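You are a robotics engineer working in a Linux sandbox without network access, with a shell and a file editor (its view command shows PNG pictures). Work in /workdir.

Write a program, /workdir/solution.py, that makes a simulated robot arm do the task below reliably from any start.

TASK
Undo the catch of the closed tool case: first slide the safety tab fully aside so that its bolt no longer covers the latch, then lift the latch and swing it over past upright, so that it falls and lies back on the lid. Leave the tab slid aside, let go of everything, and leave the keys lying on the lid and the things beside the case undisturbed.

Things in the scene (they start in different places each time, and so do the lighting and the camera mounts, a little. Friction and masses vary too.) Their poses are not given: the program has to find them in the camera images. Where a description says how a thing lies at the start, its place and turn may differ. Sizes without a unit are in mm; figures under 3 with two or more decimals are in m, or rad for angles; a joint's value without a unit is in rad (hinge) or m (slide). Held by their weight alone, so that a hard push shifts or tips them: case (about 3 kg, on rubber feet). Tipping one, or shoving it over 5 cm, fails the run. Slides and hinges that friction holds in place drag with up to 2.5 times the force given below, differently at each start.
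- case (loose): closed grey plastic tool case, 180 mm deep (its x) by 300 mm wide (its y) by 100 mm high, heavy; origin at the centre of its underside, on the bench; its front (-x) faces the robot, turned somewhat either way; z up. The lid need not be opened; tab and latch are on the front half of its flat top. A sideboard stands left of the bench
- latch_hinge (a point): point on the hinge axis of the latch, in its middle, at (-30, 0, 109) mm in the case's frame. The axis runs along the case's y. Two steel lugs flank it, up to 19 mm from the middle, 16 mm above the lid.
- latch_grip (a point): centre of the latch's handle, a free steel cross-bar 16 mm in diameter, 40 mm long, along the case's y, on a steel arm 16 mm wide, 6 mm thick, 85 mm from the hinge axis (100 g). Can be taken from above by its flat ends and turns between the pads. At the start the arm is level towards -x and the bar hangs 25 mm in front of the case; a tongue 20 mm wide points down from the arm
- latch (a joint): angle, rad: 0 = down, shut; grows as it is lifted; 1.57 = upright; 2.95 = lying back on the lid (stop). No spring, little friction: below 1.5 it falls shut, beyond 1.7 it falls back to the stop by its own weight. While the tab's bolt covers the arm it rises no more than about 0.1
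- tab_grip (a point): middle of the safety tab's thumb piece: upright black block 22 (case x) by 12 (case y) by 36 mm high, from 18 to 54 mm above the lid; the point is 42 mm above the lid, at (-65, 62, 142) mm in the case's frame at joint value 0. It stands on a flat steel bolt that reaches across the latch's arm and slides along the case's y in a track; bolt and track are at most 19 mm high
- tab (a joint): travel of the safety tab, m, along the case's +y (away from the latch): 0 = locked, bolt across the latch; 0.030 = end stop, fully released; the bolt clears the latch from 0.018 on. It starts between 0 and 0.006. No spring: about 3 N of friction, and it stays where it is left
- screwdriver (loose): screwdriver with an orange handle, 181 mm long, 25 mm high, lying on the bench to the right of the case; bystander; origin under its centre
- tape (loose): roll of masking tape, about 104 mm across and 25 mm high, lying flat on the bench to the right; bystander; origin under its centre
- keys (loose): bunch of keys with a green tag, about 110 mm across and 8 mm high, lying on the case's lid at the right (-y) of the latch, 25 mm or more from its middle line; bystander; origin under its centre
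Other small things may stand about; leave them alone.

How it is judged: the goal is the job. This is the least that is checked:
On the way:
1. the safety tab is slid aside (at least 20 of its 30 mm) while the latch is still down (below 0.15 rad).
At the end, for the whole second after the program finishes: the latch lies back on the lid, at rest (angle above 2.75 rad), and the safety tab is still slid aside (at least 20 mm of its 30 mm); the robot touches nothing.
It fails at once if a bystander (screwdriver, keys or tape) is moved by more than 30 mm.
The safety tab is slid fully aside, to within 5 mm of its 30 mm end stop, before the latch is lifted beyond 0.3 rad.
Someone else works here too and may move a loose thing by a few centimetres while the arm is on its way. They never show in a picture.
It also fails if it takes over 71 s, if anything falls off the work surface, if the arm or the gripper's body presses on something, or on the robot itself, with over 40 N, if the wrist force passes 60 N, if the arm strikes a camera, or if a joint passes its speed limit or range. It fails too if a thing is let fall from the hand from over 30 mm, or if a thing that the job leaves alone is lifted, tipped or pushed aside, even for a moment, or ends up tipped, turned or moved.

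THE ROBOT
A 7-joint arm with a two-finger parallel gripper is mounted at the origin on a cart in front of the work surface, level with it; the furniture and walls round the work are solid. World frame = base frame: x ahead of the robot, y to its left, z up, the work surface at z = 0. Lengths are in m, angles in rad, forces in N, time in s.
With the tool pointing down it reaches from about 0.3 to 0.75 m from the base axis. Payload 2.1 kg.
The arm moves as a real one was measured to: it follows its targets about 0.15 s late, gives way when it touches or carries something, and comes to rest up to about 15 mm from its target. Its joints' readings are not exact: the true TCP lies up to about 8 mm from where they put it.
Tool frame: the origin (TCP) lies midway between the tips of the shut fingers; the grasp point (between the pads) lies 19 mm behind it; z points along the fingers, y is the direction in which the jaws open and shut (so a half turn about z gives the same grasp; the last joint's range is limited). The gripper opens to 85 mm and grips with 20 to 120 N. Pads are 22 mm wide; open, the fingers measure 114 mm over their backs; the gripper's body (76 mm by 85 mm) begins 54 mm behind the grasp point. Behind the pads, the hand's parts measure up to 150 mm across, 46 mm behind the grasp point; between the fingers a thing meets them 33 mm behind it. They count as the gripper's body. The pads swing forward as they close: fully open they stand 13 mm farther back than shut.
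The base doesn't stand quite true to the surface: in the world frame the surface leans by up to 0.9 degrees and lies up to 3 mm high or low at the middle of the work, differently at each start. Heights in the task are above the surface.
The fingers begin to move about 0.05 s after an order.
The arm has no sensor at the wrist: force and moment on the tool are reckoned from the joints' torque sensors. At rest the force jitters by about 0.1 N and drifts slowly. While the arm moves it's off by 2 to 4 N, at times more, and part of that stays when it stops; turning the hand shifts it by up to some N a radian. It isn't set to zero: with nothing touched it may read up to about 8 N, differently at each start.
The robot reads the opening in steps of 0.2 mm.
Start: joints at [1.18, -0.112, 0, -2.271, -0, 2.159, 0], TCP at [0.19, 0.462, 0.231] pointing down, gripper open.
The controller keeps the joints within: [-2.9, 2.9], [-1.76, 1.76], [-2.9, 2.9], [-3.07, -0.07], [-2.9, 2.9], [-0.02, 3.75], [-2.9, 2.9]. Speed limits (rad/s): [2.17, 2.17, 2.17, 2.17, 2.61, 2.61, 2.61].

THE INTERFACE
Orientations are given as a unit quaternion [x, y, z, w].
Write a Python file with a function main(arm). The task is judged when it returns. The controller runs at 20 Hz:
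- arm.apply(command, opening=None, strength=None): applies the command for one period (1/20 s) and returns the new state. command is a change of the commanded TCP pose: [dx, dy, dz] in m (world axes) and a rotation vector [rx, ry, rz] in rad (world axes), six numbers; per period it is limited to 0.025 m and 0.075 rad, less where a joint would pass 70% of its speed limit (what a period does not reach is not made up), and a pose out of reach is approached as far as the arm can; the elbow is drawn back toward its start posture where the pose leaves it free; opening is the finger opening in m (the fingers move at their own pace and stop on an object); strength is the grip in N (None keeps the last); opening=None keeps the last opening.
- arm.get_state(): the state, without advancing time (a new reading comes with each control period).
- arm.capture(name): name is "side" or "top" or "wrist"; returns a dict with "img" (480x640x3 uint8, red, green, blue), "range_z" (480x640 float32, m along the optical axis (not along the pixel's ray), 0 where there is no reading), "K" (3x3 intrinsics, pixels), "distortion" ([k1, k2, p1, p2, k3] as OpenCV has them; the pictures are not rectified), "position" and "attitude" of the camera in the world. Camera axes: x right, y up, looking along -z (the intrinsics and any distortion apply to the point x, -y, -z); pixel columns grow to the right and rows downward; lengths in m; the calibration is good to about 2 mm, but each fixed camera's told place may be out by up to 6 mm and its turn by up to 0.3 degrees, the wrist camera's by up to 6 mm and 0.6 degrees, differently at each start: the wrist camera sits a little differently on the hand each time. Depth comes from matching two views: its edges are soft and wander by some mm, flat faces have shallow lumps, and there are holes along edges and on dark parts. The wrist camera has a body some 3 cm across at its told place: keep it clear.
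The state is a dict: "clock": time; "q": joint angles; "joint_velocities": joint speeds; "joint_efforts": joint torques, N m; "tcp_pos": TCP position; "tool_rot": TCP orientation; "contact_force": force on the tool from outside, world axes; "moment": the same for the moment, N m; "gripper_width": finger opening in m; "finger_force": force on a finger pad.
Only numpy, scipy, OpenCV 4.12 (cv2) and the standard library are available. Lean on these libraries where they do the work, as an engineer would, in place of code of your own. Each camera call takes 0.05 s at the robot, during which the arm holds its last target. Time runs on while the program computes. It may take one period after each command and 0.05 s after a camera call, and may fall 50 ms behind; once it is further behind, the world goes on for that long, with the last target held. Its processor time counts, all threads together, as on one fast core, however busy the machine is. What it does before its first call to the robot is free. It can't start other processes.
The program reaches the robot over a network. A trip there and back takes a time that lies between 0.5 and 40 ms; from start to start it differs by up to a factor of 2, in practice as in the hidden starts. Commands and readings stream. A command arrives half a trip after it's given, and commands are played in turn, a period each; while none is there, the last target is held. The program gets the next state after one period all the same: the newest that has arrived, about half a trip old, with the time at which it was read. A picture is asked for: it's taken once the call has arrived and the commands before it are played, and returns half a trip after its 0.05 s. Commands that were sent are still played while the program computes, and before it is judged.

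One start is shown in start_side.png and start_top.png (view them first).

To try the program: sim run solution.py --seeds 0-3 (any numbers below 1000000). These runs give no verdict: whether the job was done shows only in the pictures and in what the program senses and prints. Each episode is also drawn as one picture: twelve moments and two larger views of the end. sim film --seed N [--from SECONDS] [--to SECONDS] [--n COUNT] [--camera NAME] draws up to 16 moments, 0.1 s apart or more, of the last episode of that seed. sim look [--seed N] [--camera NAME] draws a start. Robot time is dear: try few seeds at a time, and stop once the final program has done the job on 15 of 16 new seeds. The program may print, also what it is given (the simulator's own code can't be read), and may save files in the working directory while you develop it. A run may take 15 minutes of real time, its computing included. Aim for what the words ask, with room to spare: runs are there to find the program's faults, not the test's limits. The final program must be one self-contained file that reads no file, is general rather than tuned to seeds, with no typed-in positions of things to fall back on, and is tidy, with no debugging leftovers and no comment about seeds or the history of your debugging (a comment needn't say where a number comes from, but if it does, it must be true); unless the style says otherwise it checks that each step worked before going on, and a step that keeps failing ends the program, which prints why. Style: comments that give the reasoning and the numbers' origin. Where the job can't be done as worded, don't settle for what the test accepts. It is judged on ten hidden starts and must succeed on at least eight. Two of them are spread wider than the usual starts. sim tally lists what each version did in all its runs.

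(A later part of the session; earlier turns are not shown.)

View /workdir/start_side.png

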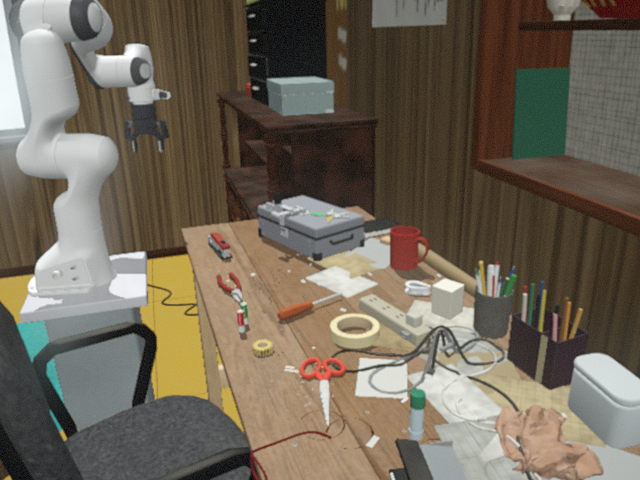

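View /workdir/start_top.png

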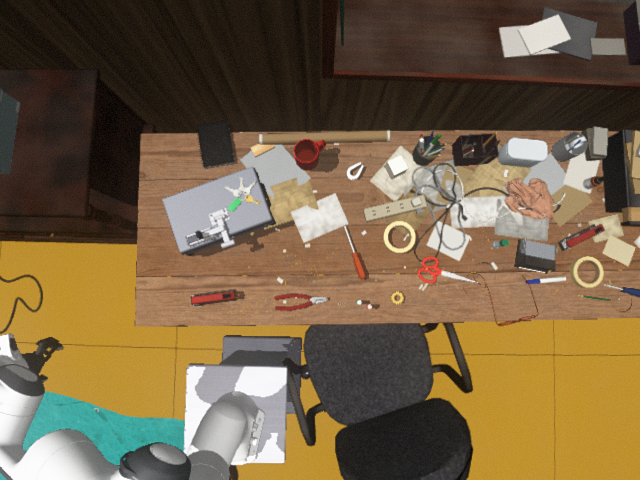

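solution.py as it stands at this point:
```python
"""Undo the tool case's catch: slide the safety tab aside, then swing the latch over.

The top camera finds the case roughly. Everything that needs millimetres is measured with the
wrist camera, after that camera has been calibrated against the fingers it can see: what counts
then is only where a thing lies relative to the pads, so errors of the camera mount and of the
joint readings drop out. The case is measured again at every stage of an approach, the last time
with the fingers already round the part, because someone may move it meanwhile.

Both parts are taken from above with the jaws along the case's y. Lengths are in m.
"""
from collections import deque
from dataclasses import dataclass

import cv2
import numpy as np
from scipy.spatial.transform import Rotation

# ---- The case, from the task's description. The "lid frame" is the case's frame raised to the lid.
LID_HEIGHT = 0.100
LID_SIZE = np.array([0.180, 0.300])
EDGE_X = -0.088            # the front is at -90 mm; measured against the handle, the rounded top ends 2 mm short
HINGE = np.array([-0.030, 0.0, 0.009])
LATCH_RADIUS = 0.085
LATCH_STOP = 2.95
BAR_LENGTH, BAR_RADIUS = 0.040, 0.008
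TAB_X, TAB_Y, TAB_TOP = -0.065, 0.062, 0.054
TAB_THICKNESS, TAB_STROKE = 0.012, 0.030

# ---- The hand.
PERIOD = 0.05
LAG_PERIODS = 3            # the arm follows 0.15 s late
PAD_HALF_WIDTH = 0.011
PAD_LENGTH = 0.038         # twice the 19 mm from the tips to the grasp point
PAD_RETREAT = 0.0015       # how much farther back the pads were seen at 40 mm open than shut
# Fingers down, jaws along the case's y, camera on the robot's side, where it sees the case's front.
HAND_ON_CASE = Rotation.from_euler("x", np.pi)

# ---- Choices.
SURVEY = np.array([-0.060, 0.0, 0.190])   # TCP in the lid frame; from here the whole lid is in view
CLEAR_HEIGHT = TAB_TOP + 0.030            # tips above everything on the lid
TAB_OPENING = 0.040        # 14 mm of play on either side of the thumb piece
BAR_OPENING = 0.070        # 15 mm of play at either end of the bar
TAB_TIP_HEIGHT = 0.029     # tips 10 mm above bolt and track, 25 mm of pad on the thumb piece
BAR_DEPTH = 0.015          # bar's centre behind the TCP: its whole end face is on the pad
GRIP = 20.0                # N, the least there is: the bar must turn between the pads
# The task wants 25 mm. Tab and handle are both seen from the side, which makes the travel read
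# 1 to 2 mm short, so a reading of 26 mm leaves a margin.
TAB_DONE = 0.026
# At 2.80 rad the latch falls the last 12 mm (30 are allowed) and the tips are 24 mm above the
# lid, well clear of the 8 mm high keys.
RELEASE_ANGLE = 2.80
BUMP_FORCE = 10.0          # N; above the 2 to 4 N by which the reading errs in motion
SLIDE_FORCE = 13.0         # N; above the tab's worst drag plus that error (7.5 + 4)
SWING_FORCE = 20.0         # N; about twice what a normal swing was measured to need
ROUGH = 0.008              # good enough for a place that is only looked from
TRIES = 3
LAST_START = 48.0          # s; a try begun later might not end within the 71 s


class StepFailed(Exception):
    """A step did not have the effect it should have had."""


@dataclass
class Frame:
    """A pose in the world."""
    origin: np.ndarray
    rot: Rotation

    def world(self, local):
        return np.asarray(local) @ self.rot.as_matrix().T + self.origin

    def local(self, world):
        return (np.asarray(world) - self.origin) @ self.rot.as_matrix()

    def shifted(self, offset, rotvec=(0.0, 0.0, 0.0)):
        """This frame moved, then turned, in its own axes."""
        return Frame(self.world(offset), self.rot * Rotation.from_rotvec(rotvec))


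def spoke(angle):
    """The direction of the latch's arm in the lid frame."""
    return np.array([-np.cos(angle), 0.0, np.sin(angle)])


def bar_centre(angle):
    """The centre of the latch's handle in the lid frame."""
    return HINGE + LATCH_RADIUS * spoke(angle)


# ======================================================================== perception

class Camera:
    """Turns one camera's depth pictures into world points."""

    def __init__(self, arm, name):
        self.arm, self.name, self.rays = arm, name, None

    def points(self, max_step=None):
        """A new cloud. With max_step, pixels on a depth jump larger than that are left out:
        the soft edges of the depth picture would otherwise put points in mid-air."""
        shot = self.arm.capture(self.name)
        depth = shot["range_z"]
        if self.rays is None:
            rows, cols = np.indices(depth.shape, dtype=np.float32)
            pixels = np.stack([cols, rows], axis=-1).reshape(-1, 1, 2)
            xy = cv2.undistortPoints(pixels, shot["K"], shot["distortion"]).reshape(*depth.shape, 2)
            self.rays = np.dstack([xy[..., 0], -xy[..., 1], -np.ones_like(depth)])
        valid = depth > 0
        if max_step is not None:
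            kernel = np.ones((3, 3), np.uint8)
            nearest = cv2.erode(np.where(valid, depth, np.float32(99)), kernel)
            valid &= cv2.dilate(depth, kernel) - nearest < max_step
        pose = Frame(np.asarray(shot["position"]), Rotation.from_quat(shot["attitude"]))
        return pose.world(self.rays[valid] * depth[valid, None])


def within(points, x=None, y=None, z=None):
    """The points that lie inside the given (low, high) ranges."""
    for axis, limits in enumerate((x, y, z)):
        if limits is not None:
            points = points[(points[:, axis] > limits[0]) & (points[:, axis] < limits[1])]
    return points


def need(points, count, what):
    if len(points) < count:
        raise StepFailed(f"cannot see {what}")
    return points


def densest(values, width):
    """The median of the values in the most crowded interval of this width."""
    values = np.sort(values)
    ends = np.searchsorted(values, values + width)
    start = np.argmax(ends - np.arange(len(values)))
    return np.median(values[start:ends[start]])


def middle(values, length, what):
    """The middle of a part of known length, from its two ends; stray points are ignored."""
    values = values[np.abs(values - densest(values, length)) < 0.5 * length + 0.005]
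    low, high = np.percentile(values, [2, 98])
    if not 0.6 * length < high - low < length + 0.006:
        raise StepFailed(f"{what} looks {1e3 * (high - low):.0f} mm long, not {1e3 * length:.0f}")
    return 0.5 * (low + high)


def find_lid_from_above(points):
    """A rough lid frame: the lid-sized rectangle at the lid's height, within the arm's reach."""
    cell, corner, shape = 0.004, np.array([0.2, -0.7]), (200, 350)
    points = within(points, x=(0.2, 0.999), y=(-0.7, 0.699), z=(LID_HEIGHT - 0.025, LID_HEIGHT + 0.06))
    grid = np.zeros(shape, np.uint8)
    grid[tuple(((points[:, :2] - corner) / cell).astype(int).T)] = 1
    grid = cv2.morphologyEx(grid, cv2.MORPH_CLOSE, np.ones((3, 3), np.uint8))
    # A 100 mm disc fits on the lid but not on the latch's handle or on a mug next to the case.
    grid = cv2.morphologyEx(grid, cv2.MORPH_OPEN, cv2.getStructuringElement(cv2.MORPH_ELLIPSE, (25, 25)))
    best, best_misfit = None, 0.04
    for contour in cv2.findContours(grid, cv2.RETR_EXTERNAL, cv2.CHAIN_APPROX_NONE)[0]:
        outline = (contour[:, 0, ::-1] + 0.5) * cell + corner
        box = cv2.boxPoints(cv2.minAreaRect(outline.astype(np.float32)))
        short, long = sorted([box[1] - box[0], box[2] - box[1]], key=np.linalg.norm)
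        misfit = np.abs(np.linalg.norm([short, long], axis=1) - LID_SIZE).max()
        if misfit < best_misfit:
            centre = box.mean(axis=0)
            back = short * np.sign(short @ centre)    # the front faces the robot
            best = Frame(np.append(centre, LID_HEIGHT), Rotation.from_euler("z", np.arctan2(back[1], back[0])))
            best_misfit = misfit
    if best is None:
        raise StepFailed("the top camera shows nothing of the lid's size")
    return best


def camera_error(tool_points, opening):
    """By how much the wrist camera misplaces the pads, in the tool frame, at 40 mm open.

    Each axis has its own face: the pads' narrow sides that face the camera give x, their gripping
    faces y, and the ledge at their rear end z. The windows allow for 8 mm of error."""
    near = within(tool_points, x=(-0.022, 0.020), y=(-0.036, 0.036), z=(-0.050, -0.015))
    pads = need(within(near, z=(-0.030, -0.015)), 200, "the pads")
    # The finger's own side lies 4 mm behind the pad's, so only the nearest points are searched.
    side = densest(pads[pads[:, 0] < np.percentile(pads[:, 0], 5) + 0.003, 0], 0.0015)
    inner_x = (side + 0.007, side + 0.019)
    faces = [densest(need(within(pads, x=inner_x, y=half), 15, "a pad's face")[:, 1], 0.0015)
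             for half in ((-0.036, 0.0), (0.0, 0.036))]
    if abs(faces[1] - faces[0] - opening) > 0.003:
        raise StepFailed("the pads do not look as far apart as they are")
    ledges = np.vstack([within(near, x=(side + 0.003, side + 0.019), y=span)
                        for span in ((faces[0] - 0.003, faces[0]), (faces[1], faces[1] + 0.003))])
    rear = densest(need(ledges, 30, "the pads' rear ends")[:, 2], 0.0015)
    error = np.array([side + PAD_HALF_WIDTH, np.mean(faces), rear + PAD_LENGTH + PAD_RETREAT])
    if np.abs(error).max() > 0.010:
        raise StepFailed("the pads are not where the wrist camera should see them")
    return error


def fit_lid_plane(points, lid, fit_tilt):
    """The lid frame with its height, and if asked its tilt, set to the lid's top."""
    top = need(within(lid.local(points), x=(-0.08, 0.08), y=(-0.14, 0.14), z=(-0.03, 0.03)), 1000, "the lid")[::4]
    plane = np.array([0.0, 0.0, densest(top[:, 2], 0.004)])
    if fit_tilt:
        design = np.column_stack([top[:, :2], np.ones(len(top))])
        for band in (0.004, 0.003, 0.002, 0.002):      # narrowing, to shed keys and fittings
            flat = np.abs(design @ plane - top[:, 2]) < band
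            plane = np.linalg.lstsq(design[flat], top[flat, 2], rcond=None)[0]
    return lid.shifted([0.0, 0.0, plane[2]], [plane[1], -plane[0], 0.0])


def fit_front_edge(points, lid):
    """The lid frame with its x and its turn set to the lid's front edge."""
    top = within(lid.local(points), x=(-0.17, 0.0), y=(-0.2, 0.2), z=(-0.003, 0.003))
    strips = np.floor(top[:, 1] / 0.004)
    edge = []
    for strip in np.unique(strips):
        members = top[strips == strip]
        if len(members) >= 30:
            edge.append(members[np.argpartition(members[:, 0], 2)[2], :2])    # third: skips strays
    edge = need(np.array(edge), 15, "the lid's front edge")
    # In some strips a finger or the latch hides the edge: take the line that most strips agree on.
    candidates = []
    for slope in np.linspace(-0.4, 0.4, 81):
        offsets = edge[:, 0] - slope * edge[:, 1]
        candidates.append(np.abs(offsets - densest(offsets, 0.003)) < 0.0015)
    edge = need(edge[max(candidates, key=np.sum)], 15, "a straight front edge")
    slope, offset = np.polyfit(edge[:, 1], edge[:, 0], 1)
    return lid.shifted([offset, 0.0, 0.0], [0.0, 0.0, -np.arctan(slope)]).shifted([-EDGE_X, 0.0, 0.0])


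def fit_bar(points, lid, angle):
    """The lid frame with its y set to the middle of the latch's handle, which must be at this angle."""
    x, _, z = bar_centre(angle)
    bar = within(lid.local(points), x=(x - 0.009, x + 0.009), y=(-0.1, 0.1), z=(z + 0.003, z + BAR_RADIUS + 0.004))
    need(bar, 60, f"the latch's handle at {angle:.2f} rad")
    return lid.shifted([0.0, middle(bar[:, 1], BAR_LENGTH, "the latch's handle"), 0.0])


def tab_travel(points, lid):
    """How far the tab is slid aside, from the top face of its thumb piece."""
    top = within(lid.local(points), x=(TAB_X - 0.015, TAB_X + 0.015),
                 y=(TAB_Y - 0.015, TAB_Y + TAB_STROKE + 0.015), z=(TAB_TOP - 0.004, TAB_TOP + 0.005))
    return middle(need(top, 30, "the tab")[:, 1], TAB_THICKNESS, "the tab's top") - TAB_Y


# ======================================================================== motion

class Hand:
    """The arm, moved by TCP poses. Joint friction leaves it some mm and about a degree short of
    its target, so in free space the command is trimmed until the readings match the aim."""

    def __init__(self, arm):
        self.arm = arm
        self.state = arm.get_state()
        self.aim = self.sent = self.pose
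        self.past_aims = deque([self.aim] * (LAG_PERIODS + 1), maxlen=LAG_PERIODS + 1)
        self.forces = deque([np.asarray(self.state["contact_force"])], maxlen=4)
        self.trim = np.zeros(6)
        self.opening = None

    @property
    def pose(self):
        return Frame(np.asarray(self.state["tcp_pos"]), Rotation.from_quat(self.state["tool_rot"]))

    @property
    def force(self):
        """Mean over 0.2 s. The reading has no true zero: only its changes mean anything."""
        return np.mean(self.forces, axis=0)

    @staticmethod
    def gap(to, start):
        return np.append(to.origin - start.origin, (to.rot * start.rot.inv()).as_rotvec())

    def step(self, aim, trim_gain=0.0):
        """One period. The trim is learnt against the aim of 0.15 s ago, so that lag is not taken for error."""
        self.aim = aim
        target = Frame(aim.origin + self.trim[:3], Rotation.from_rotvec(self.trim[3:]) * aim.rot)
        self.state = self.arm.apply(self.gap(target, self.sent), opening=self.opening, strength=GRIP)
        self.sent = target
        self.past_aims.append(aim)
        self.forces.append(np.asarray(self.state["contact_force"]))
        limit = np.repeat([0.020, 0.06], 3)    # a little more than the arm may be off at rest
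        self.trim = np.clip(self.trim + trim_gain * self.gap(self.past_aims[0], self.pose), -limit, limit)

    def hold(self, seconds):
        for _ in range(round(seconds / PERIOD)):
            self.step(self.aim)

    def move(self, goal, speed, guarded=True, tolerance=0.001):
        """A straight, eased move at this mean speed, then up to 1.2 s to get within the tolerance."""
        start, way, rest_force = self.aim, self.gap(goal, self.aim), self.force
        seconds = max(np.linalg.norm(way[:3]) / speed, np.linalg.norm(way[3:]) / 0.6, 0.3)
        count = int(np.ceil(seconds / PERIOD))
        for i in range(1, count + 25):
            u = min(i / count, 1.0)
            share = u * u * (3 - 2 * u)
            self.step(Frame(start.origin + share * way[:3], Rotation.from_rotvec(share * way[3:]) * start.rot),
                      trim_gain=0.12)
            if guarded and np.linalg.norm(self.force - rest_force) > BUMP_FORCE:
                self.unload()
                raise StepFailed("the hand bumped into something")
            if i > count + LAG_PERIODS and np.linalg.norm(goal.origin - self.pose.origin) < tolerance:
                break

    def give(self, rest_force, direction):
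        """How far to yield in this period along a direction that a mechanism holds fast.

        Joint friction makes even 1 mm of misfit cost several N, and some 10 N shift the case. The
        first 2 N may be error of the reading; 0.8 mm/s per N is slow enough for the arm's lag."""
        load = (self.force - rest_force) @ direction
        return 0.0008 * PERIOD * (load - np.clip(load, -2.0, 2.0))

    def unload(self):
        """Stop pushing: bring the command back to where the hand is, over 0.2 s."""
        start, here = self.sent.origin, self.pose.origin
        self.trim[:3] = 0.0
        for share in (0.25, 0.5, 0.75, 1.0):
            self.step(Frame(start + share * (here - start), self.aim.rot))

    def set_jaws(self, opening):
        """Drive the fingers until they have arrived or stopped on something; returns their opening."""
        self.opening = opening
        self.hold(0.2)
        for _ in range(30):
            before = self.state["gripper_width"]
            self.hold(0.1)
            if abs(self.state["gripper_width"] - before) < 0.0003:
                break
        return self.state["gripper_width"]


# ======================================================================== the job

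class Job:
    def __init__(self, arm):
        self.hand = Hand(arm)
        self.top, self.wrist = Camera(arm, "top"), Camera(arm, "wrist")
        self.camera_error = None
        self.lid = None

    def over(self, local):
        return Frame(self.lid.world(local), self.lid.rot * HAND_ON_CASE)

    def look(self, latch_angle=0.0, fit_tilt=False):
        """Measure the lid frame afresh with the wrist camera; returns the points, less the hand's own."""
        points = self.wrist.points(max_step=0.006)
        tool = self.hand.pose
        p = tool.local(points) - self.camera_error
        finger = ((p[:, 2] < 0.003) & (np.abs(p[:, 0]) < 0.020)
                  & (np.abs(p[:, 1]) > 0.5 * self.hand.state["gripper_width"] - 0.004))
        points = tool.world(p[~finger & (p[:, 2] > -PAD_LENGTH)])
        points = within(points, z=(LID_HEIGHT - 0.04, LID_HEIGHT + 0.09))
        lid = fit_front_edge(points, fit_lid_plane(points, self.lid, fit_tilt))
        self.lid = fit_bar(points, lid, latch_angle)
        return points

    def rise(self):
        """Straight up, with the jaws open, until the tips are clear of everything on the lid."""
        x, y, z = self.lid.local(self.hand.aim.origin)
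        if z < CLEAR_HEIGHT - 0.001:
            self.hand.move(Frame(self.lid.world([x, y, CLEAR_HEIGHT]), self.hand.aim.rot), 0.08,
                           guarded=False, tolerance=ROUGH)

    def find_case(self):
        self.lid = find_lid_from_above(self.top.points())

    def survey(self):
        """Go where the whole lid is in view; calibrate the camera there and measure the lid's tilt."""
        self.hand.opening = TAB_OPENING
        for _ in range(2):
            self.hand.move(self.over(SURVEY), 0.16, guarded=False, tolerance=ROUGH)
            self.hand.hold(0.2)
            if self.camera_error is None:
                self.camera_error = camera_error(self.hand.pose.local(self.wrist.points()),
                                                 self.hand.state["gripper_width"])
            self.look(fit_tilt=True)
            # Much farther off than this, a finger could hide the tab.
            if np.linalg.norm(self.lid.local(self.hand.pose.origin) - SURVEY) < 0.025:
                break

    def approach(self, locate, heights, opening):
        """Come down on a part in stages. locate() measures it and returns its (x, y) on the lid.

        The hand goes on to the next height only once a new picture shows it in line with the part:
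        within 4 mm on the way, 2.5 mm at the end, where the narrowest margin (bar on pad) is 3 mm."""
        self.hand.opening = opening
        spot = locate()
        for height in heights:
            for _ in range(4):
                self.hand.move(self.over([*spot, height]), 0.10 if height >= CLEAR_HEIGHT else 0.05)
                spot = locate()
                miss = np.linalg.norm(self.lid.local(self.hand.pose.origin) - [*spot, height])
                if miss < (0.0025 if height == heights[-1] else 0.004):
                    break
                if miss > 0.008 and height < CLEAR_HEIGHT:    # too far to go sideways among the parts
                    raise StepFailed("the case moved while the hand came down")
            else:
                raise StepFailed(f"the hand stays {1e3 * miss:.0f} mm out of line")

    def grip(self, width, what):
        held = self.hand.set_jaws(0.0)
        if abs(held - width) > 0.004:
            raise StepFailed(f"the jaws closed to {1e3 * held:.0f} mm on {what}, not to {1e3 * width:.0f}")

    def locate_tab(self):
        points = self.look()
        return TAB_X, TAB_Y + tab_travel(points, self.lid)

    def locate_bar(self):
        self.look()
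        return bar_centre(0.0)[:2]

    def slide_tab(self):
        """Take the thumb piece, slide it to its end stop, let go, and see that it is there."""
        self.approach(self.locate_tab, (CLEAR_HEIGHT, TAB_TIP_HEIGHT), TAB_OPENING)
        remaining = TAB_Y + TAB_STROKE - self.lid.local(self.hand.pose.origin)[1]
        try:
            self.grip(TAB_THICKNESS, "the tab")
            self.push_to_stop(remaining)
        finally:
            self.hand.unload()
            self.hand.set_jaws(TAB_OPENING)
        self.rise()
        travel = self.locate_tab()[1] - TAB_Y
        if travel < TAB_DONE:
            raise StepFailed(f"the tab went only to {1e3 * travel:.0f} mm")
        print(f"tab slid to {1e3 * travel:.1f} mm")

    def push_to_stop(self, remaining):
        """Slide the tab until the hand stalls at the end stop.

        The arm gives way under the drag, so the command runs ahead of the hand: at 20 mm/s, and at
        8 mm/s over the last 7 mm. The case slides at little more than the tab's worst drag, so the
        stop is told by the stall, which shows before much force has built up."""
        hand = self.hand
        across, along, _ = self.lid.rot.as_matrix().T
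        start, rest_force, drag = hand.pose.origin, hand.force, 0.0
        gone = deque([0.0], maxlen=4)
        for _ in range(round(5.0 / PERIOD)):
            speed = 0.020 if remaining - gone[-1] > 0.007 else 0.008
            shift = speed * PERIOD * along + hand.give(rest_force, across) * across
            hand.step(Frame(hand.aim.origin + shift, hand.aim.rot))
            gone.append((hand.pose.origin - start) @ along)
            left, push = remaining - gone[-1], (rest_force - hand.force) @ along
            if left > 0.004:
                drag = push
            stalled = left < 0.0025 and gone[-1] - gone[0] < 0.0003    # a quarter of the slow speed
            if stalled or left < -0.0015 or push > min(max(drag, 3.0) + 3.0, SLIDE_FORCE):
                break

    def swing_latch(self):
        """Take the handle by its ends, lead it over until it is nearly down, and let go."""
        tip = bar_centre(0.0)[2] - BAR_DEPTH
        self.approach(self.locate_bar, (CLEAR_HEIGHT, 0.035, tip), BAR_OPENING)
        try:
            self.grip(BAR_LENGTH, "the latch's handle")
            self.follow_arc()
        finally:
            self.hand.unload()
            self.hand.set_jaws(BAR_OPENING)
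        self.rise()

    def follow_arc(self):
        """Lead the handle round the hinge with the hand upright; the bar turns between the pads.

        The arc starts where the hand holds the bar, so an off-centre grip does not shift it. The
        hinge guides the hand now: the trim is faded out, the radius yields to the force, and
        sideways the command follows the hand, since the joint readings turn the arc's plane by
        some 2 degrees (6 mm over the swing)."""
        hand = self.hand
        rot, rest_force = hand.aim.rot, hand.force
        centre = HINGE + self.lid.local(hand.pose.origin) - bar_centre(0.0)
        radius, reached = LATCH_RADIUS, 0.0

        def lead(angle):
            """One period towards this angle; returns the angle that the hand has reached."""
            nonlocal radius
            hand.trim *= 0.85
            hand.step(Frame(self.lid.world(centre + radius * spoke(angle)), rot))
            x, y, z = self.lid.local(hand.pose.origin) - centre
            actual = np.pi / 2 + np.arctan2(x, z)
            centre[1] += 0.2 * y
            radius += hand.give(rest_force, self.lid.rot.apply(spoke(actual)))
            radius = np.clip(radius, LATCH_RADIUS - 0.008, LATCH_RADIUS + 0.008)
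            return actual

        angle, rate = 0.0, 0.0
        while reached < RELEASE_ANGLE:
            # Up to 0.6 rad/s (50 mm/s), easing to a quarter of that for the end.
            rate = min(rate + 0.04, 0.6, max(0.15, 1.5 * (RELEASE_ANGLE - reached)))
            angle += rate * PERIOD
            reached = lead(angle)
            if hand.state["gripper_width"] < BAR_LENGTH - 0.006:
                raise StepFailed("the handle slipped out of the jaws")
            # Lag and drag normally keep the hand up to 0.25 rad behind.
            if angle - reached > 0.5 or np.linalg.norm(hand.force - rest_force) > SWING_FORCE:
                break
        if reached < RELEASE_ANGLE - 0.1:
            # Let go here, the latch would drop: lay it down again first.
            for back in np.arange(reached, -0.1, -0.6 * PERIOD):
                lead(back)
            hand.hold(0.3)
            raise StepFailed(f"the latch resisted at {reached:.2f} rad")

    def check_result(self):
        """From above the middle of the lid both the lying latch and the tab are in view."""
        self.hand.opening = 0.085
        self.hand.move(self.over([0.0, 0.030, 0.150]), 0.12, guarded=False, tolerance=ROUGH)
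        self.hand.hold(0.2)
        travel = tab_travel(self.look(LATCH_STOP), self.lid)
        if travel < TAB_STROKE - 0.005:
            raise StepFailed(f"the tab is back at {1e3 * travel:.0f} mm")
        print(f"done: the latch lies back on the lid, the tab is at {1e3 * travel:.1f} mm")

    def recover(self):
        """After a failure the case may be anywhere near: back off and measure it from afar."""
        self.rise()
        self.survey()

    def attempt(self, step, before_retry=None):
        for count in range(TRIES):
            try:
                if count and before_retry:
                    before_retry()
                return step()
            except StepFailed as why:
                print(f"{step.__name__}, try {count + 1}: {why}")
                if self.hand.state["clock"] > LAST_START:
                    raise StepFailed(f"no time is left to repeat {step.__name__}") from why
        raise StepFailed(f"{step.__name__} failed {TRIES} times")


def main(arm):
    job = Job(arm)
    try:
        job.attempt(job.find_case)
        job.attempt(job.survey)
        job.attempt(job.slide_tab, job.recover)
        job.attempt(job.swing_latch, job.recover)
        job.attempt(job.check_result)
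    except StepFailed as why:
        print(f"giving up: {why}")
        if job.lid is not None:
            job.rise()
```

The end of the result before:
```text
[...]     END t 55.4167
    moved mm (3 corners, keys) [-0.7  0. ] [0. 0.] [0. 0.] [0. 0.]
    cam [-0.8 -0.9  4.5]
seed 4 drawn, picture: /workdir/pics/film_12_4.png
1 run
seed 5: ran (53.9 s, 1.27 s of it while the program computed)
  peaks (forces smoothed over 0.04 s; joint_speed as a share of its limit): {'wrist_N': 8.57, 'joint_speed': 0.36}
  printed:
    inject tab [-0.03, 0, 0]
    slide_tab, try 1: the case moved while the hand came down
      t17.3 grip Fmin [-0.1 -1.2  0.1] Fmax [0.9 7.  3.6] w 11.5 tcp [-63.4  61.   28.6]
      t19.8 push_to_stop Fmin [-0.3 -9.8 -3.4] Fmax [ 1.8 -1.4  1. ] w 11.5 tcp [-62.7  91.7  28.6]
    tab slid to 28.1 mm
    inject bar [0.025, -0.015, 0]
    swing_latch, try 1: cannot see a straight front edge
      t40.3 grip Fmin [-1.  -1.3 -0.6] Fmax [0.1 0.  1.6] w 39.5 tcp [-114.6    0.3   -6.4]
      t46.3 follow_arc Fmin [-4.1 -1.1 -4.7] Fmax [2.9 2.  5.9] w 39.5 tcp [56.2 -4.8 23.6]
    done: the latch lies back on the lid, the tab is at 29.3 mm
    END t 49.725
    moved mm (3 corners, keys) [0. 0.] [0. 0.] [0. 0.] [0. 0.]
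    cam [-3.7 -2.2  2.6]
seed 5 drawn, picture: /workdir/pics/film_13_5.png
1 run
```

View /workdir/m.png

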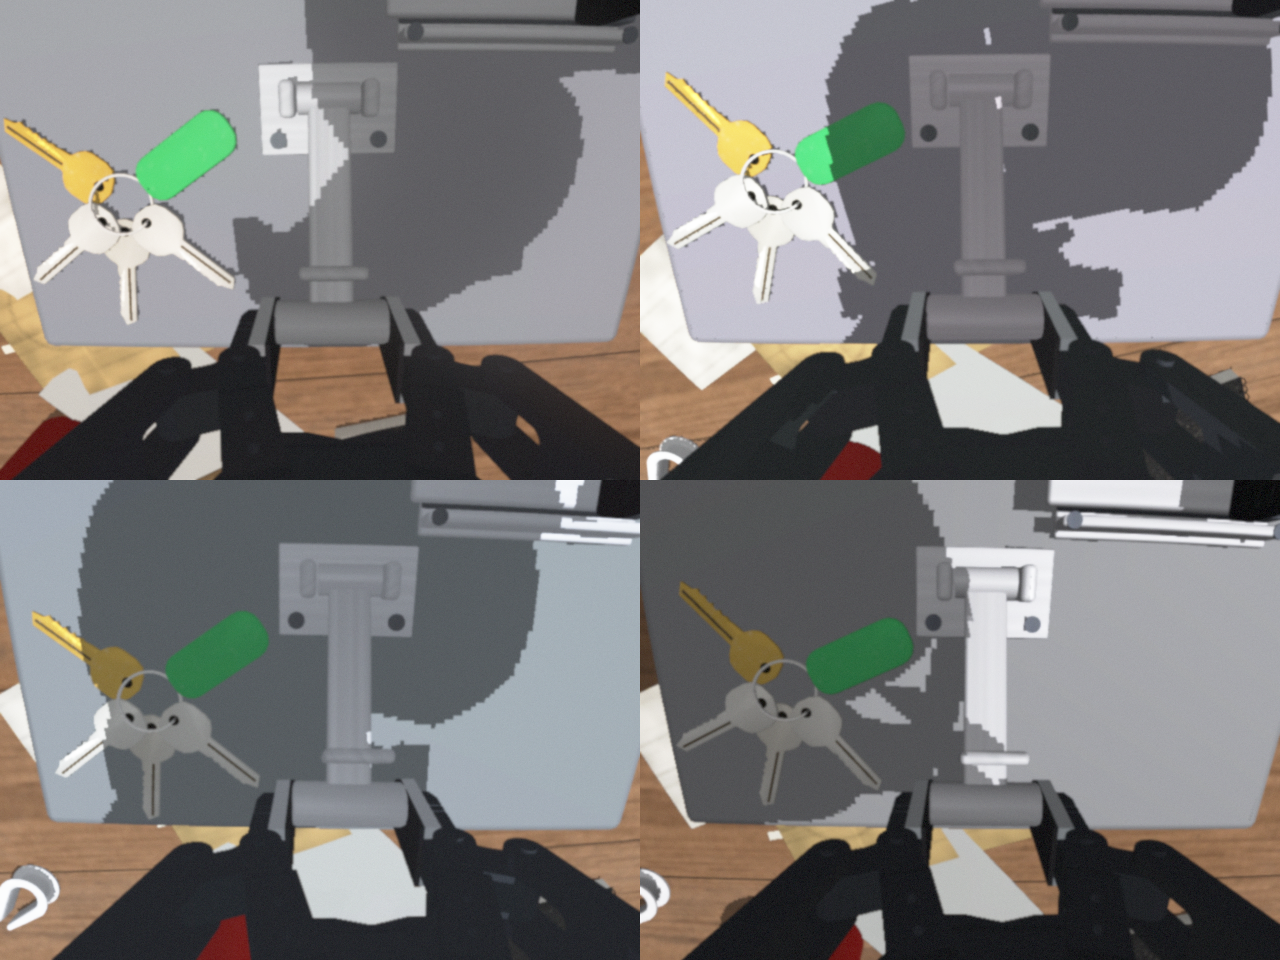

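```bash
cd /workdir; python3 - <<'E'
s=open('solution.py').read()
def rep(a,b):
    global s
    assert s.count(a)==1,a
    s=s.replace(a,b)
rep("1 to 2 mm short","1 to 3 mm short")
rep('''        try:
            self.grip(TAB_THICKNESS, "the tab")
            self.push_to_stop(remaining)''','''        rest_force = self.hand.force    # taken before the grip, which may already load the hand
        try:
            self.grip(TAB_THICKNESS, "the tab")
            self.push_to_stop(remaining, rest_force)''')
rep("def push_to_stop(self, remaining):","def push_to_stop(self, remaining, rest_force):")
rep("start, rest_force, drag = hand.pose.origin, hand.force, 0.0","start, drag = hand.pose.origin, 0.0")
rep('''        try:
            self.grip(BAR_LENGTH, "the latch's handle")
            self.follow_arc()''','''        rest_force = self.hand.force
        try:
            self.grip(BAR_LENGTH, "the latch's handle")
            self.follow_arc(rest_force)''')
rep("def follow_arc(self):","def follow_arc(self, rest_force):")
rep("rot, rest_force = hand.aim.rot, hand.force","rot = hand.aim.rot")
open('solution.py','w').write(s)
E
cat > mg.py <<'E'
import pickle,glob,numpy as np,solution as S
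from solution import *
class A:
    def capture(s,n): return s.top if n=='top' else s.c
    def get_state(s): return s.s
M={}
on=S.need
def need(p,c,w): M.setdefault((w,c),[]).append(len(p));return on(p,c,w)
S.need=need
for f in sorted(glob.glob('d/r_*'))[:6]:
    d=pickle.load(open(f,'rb'));a=A();a.top=d['pics'][0][1];a.s=d['pics'][0][2]
    j=Job(a);j.find_case();j.camera_error=d['cam']
    W=[p for p in d['pics'] if p[0]=='wrist']
    for i,(n,a.c,a.s) in enumerate(W):
        j.hand.state=a.s
        if i==0: camera_error(j.hand.pose.local(j.wrist.points()),.04)
        p=j.look(2.95 if i==len(W)-1 else 0,fit_tilt=i==0)
        if a.s['gripper_width']<.05 or i==len(W)-1: tab_travel(p,j.lid)
for k,v in M.items(): print(k,sorted(v)[:8])
E
python3 mg.py
```

```text
('the pads', 200) [1950, 1993, 2009, 2024, 2034, 2043]
("a pad's face", 15) [64, 73, 82, 83, 114, 118, 281, 281]
("the pads' rear ends", 30) [1162, 1253, 1260, 1268, 1303, 1325]
('the lid', 1000) [9692, 9951, 10282, 10382, 10400, 10561, 10628, 10739]
("the lid's front edge", 15) [39, 41, 41, 41, 42, 43, 45, 45]
('a straight front edge', 15) [34, 36, 37, 37, 37, 39, 40, 40]
("the latch's handle at 0.00 rad", 60) [671, 687, 688, 688, 688, 689, 691, 692]
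('the tab', 30) [311, 327, 328, 336, 337, 340, 341, 344]
("the latch's handle at 2.95 rad", 60) [625, 654, 659, 666, 702, 711]
```

```bash
cd /workdir; sim run solution.py --seeds 100-107
```

```text
seed 100: ran (32.35 s)
  peaks (forces smoothed over 0.04 s; joint_speed as a share of its limit): {'wrist_N': 9.39, 'joint_speed': 0.25}
  printed:
    tab slid to 28.0 mm
    done: the latch lies back on the lid, the tab is at 28.8 mm
seed 101: ran (32.41 s)
  peaks (forces smoothed over 0.04 s; joint_speed as a share of its limit): {'wrist_N': 9.48, 'joint_speed': 0.26}
  printed:
    tab slid to 27.8 mm
    done: the latch lies back on the lid, the tab is at 28.6 mm
seed 102: ran (31.36 s)
  peaks (forces smoothed over 0.04 s; joint_speed as a share of its limit): {'wrist_N': 8.7, 'joint_speed': 0.28}
  printed:
    tab slid to 27.8 mm
    done: the latch lies back on the lid, the tab is at 28.0 mm
seed 103: ran (32.45 s)
  peaks (forces smoothed over 0.04 s; joint_speed as a share of its limit): {'wrist_N': 6.78, 'joint_speed': 0.29}
  printed:
    tab slid to 27.6 mm
    done: the latch lies back on the lid, the tab is at 28.5 mm
seed 104: ran (35.29 s)
  peaks (forces smoothed over 0.04 s; joint_speed as a share of its limit): {'wrist_N': 8.65, 'joint_speed': 0.26}
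  printed:
    tab slid to 28.1 mm
    done: the latch lies back on the lid, the tab is at 28.2 mm
seed 105: ran (34.02 s)
  peaks (forces smoothed over 0.04 s; joint_speed as a share of its limit): {'wrist_N': 9.09, 'joint_speed': 0.25}
  printed:
    tab slid to 27.7 mm
    done: the latch lies back on the lid, the tab is at 28.7 mm
seed 106: ran (32.86 s)
  peaks (forces smoothed over 0.04 s; joint_speed as a share of its limit): {'wrist_N': 6.84, 'joint_speed': 0.27}
  printed:
    tab slid to 27.8 mm
    done: the latch lies back on the lid, the tab is at 28.7 mm
seed 107: ran (32.02 s)
  peaks (forces smoothed over 0.04 s; joint_speed as a share of its limit): {'wrist_N': 7.7, 'joint_speed': 0.28}
  printed:
    tab slid to 28.1 mm
    done: the latch lies back on the lid, the tab is at 28.8 mm
seed 100 drawn, picture: /workdir/pics/film_21_100.png
seed 101 drawn, picture: /workdir/pics/film_21_101.png
seed 102 drawn, picture: /workdir/pics/film_21_102.png
seed 103 drawn, picture: /workdir/pics/film_21_103.png
seed 104 drawn, picture: /workdir/pics/film_21_104.png
seed 105 drawn, picture: /workdir/pics/film_21_105.png
seed 106 drawn, picture: /workdir/pics/film_21_106.png
seed 107 drawn, picture: /workdir/pics/film_21_107.png
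8 run
```

```bash
cd /workdir; sim run solution.py --seeds 108-115 | grep -v drawn; python3 - <<'E'
import cv2,glob,numpy as np
for name,r in(('m',range(100,108)),('n',range(108,116))):
    I=[cv2.resize(cv2.imread(glob.glob(f'pics/film_*_{s}.png')[0])[675:],None,fx=.75,fy=.75,interpolation=cv2.INTER_AREA) for s in r]
    cv2.imwrite(name+'.png',np.vstack([np.hstack(I[i:i+2]) for i in range(0,8,2)]))
E
```

View /workdir/m.png

View /workdir/n.png

```text
seed 108: ran (32.72 s, 0.06 s of it while the program computed)
  peaks (forces smoothed over 0.04 s; joint_speed as a share of its limit): {'wrist_N': 9.99, 'joint_speed': 0.23}
  printed:
    tab slid to 28.0 mm
    done: the latch lies back on the lid, the tab is at 29.0 mm
seed 109: ran (32.21 s, 0.05 s of it while the program computed)
  peaks (forces smoothed over 0.04 s; joint_speed as a share of its limit): {'wrist_N': 8.53, 'joint_speed': 0.23}
  printed:
    tab slid to 27.8 mm
    done: the latch lies back on the lid, the tab is at 28.7 mm
seed 110: ran (31.38 s)
  peaks (forces smoothed over 0.04 s; joint_speed as a share of its limit): {'wrist_N': 6.8, 'joint_speed': 0.27}
  printed:
    tab slid to 27.9 mm
    done: the latch lies back on the lid, the tab is at 28.3 mm
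seed 111: ran (32.95 s)
  peaks (forces smoothed over 0.04 s; joint_speed as a share of its limit): {'wrist_N': 10.74, 'joint_speed': 0.27}
  printed:
    tab slid to 28.0 mm
    done: the latch lies back on the lid, the tab is at 28.6 mm
seed 112: ran (32.89 s)
  peaks (forces smoothed over 0.04 s; joint_speed as a share of its limit): {'wrist_N': 10.07, 'joint_speed': 0.25}
  printed:
    tab slid to 28.0 mm
    done: the latch lies back on the lid, the tab is at 28.7 mm
seed 113: ran (31.82 s)
  peaks (forces smoothed over 0.04 s; joint_speed as a share of its limit): {'wrist_N': 7.74, 'joint_speed': 0.28}
  printed:
    tab slid to 28.3 mm
    done: the latch lies back on the lid, the tab is at 28.1 mm
seed 114: ran (32.17 s)
  peaks (forces smoothed over 0.04 s; joint_speed as a share of its limit): {'wrist_N': 7.49, 'joint_speed': 0.29}
  printed:
    tab slid to 27.9 mm
    done: the latch lies back on the lid, the tab is at 28.5 mm
seed 115: ran (32.39 s, 0.07 s of it while the program computed)
  peaks (forces smoothed over 0.04 s; joint_speed as a share of its limit): {'wrist_N': 9.52, 'joint_speed': 0.24}
  printed:
    tab slid to 28.3 mm
    done: the latch lies back on the lid, the tab is at 28.8 mm
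8 run
```

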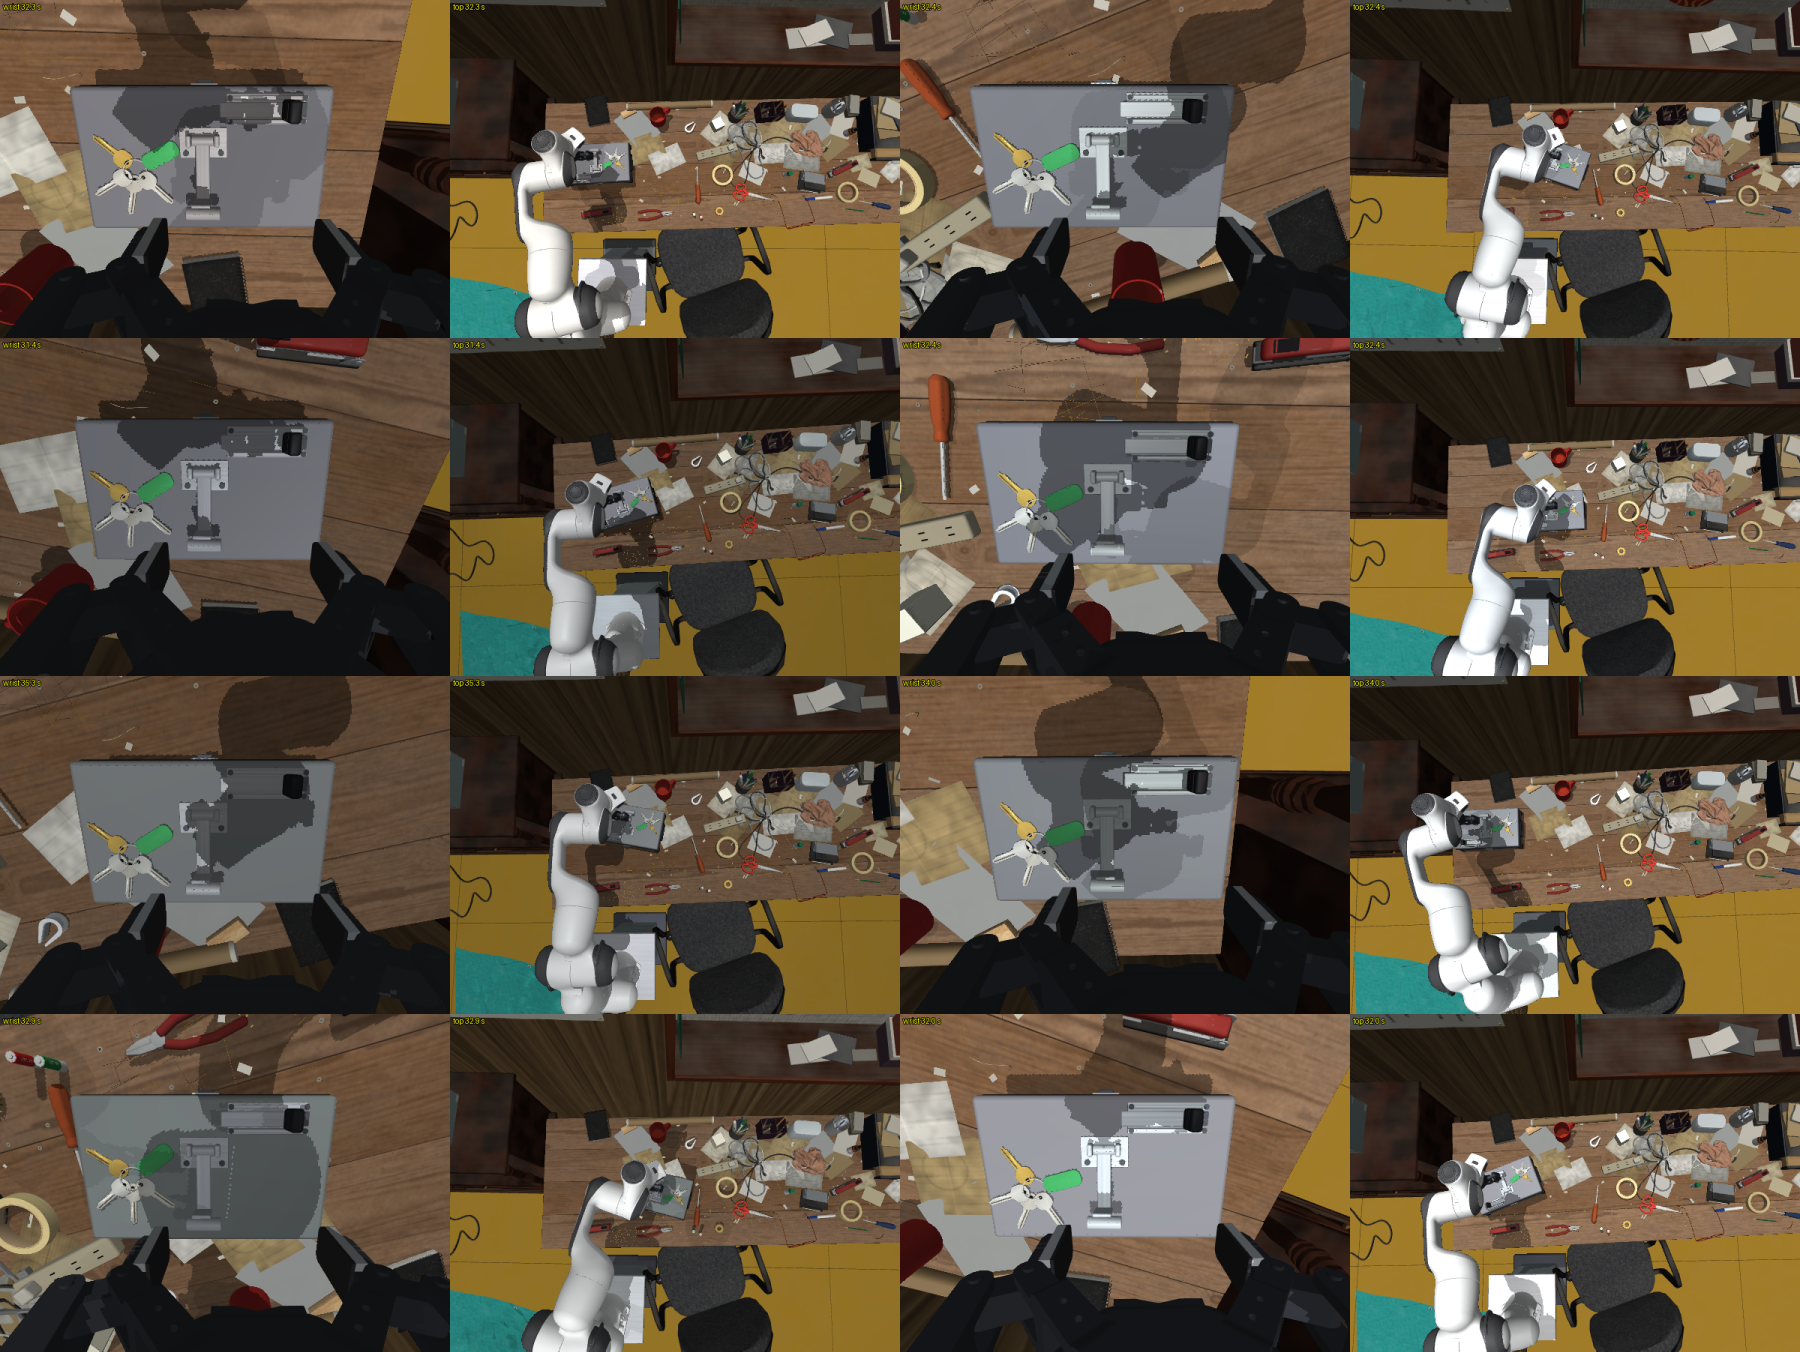

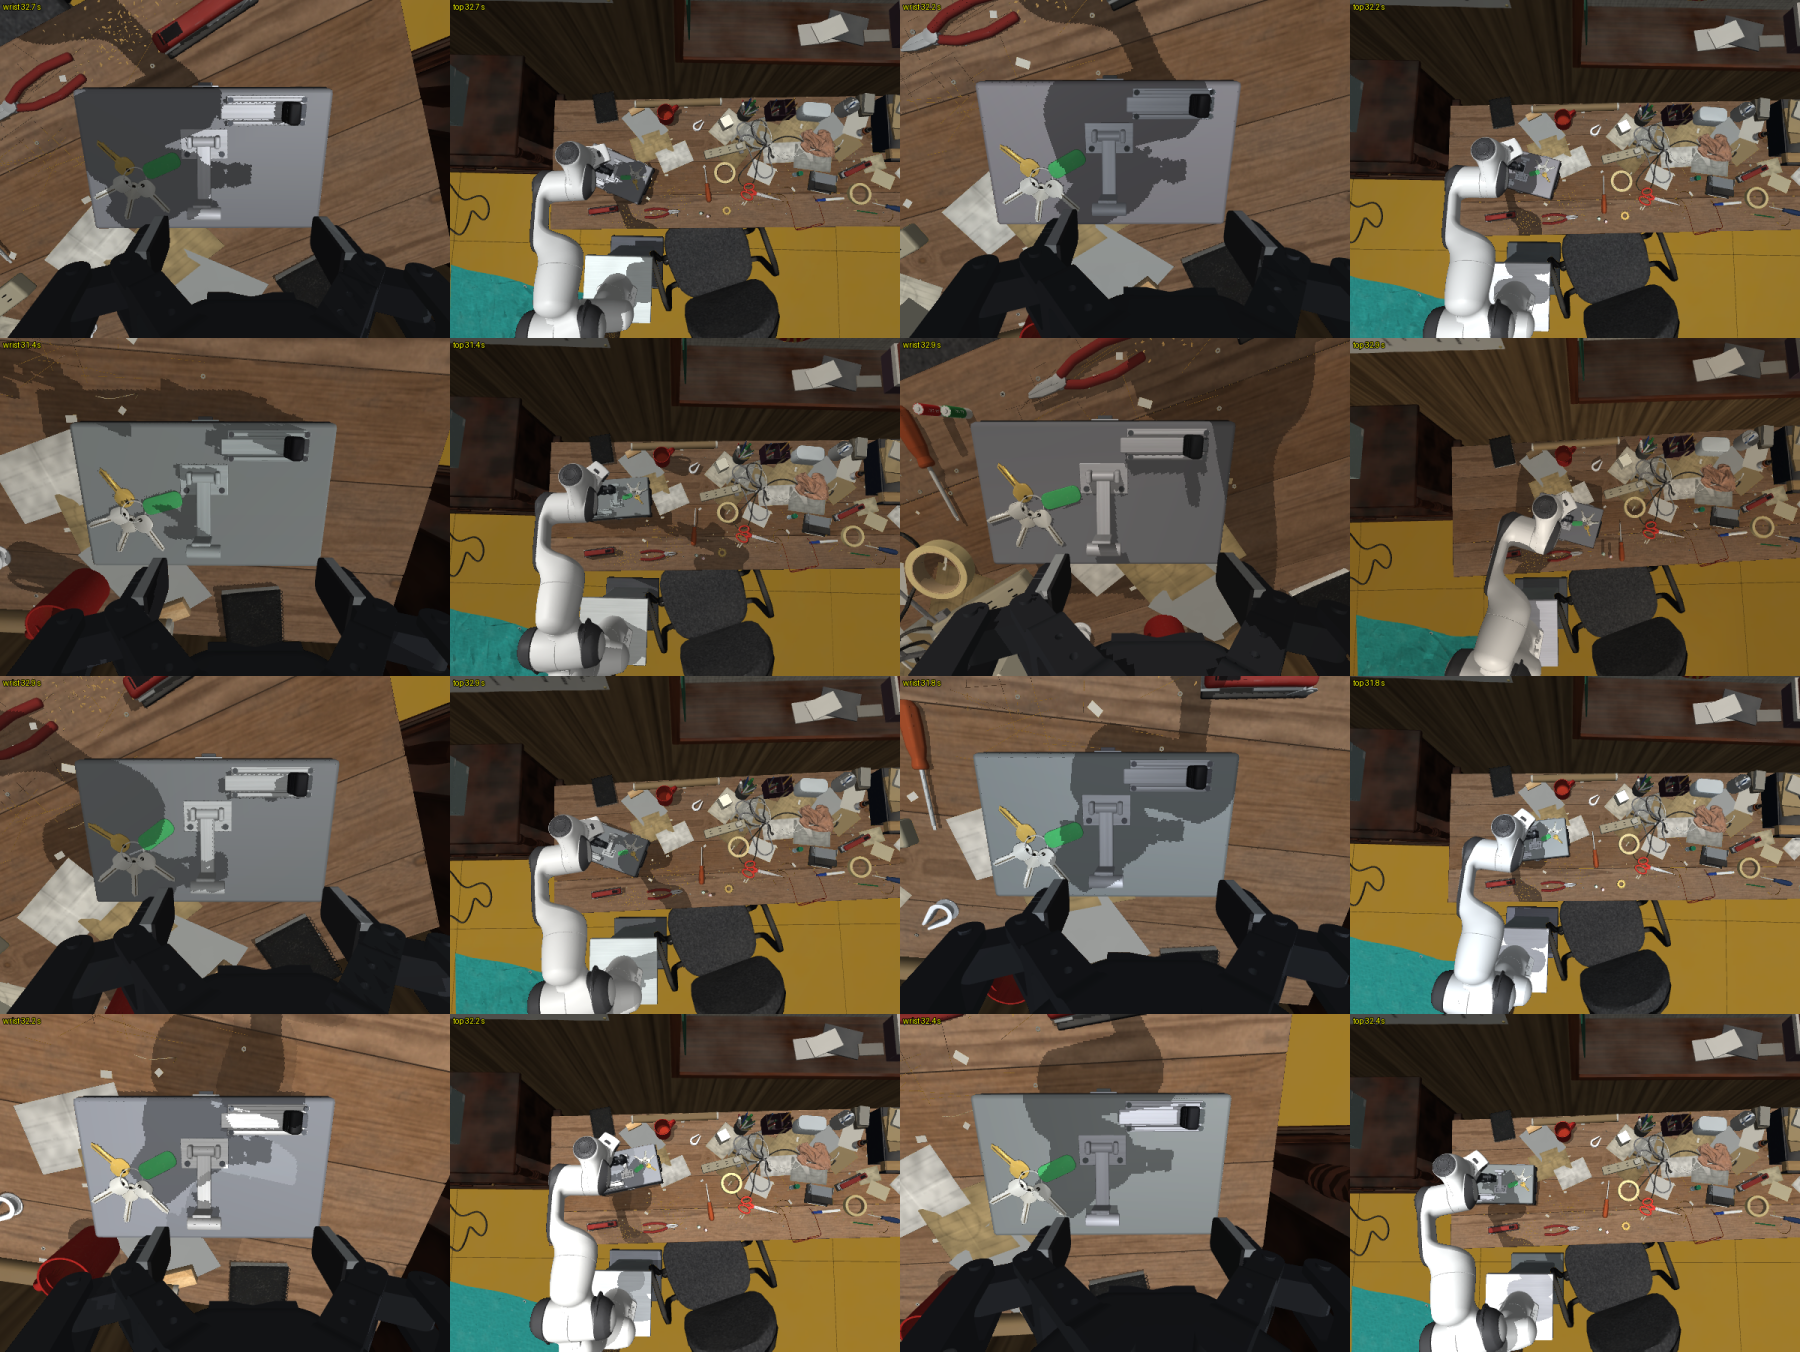

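```bash
cd /workdir; sed -n 1,62p solution.py; sim tally; rm -rf cap*.pkl cap.py exp1.py an*.py dev*.py inj.py off.py mg.py yw.py tr.py m.png n.png d __pycache__; ls
```

```text
"""Undo the tool case's catch: slide the safety tab aside, then swing the latch over.

The top camera finds the case roughly. Everything that needs millimetres is measured with the
wrist camera, after that camera has been calibrated against the fingers it can see: what counts
then is only where a thing lies relative to the pads, so errors of the camera mount and of the
joint readings drop out. The case is measured again at every stage of an approach, the last time
with the fingers already round the part, because someone may move it meanwhile.

Both parts are taken from above with the jaws along the case's y. Lengths are in m.
"""
from collections import deque
from dataclasses import dataclass

import cv2
import numpy as np
from scipy.spatial.transform import Rotation

# ---- The case, from the task's description. The "lid frame" is the case's frame raised to the lid.
LID_HEIGHT = 0.100
LID_SIZE = np.array([0.180, 0.300])
EDGE_X = -0.088            # the front is at -90 mm; measured against the handle, the rounded top ends 2 mm short
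HINGE = np.array([-0.030, 0.0, 0.009])
LATCH_RADIUS = 0.085
LATCH_STOP = 2.95
BAR_LENGTH, BAR_RADIUS = 0.040, 0.008
TAB_X, TAB_Y, TAB_TOP = -0.065, 0.062, 0.054
TAB_THICKNESS, TAB_STROKE = 0.012, 0.030

# ---- The hand.
PERIOD = 0.05
LAG_PERIODS = 3            # the arm follows 0.15 s late
PAD_HALF_WIDTH = 0.011
PAD_LENGTH = 0.038         # twice the 19 mm from the tips to the grasp point
PAD_RETREAT = 0.0015       # how much farther back the pads were seen at 40 mm open than shut
# Fingers down, jaws along the case's y, camera on the robot's side, where it sees the case's front.
HAND_ON_CASE = Rotation.from_euler("x", np.pi)

# ---- Choices.
SURVEY = np.array([-0.060, 0.0, 0.190])   # TCP in the lid frame; from here the whole lid is in view
CLEAR_HEIGHT = TAB_TOP + 0.030            # tips above everything on the lid
TAB_OPENING = 0.040        # 14 mm of play on either side of the thumb piece
BAR_OPENING = 0.070        # 15 mm of play at either end of the bar
TAB_TIP_HEIGHT = 0.029     # tips 10 mm above bolt and track, 25 mm of pad on the thumb piece
BAR_DEPTH = 0.015          # bar's centre behind the TCP: its whole end face is on the pad
GRIP = 20.0                # N, the least there is: the bar must turn between the pads
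# The task wants 25 mm. Tab and handle are both seen from the side, which makes the travel read
# 1 to 3 mm short, so a reading of 26 mm leaves a margin.
TAB_DONE = 0.026
# At 2.80 rad the latch falls the last 12 mm (30 are allowed) and the tips are 24 mm above the
# lid, well clear of the 8 mm high keys.
RELEASE_ANGLE = 2.80
BUMP_FORCE = 10.0          # N; above the 2 to 4 N by which the reading errs in motion
SLIDE_FORCE = 13.0         # N; above the tab's worst drag plus that error (7.5 + 4)
SWING_FORCE = 20.0         # N; about twice what a normal swing was measured to need
ROUGH = 0.008              # good enough for a place that is only looked from
TRIES = 3
LAST_START = 48.0          # s; a try begun later might not end within the 71 s


class StepFailed(Exception):
    """A step did not have the effect it should have had."""

version 1, cap.py: 2 runs, on seeds 0-1; peak wrist force 0 N, highest fall 0 mm, largest shift of a thing to be left alone 0 mm
version 2, exp1.py: 3 runs, on seeds 0-2; peak wrist force 1 N, highest fall 0 mm, largest shift of a thing to be left alone 0 mm
version 3, dev.py: 2 runs, on seeds 0-1; peak wrist force 14 N, highest fall 0 mm, largest shift of a thing to be left alone 6 mm
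version 4, dev.py: 4 runs, on seeds 0-3; peak wrist force 9 N, highest fall 0 mm, largest shift of a thing to be left alone 0 mm
version 5, devA.py: 1 runs, on seeds 4; peak wrist force 19 N, highest fall 0 mm, largest shift of a thing to be left alone 0 mm
version 6, devB.py: 1 runs, on seeds 5; peak wrist force 9 N, highest fall 0 mm, largest shift of a thing to be left alone 0 mm
version 7, solution.py as it stands: 16 runs, on seeds 100-115; peak wrist force 11 N, highest fall 0 mm, largest shift of a thing to be left alone 0 mm
pics
solution.py
start_side.png
start_top.png
```

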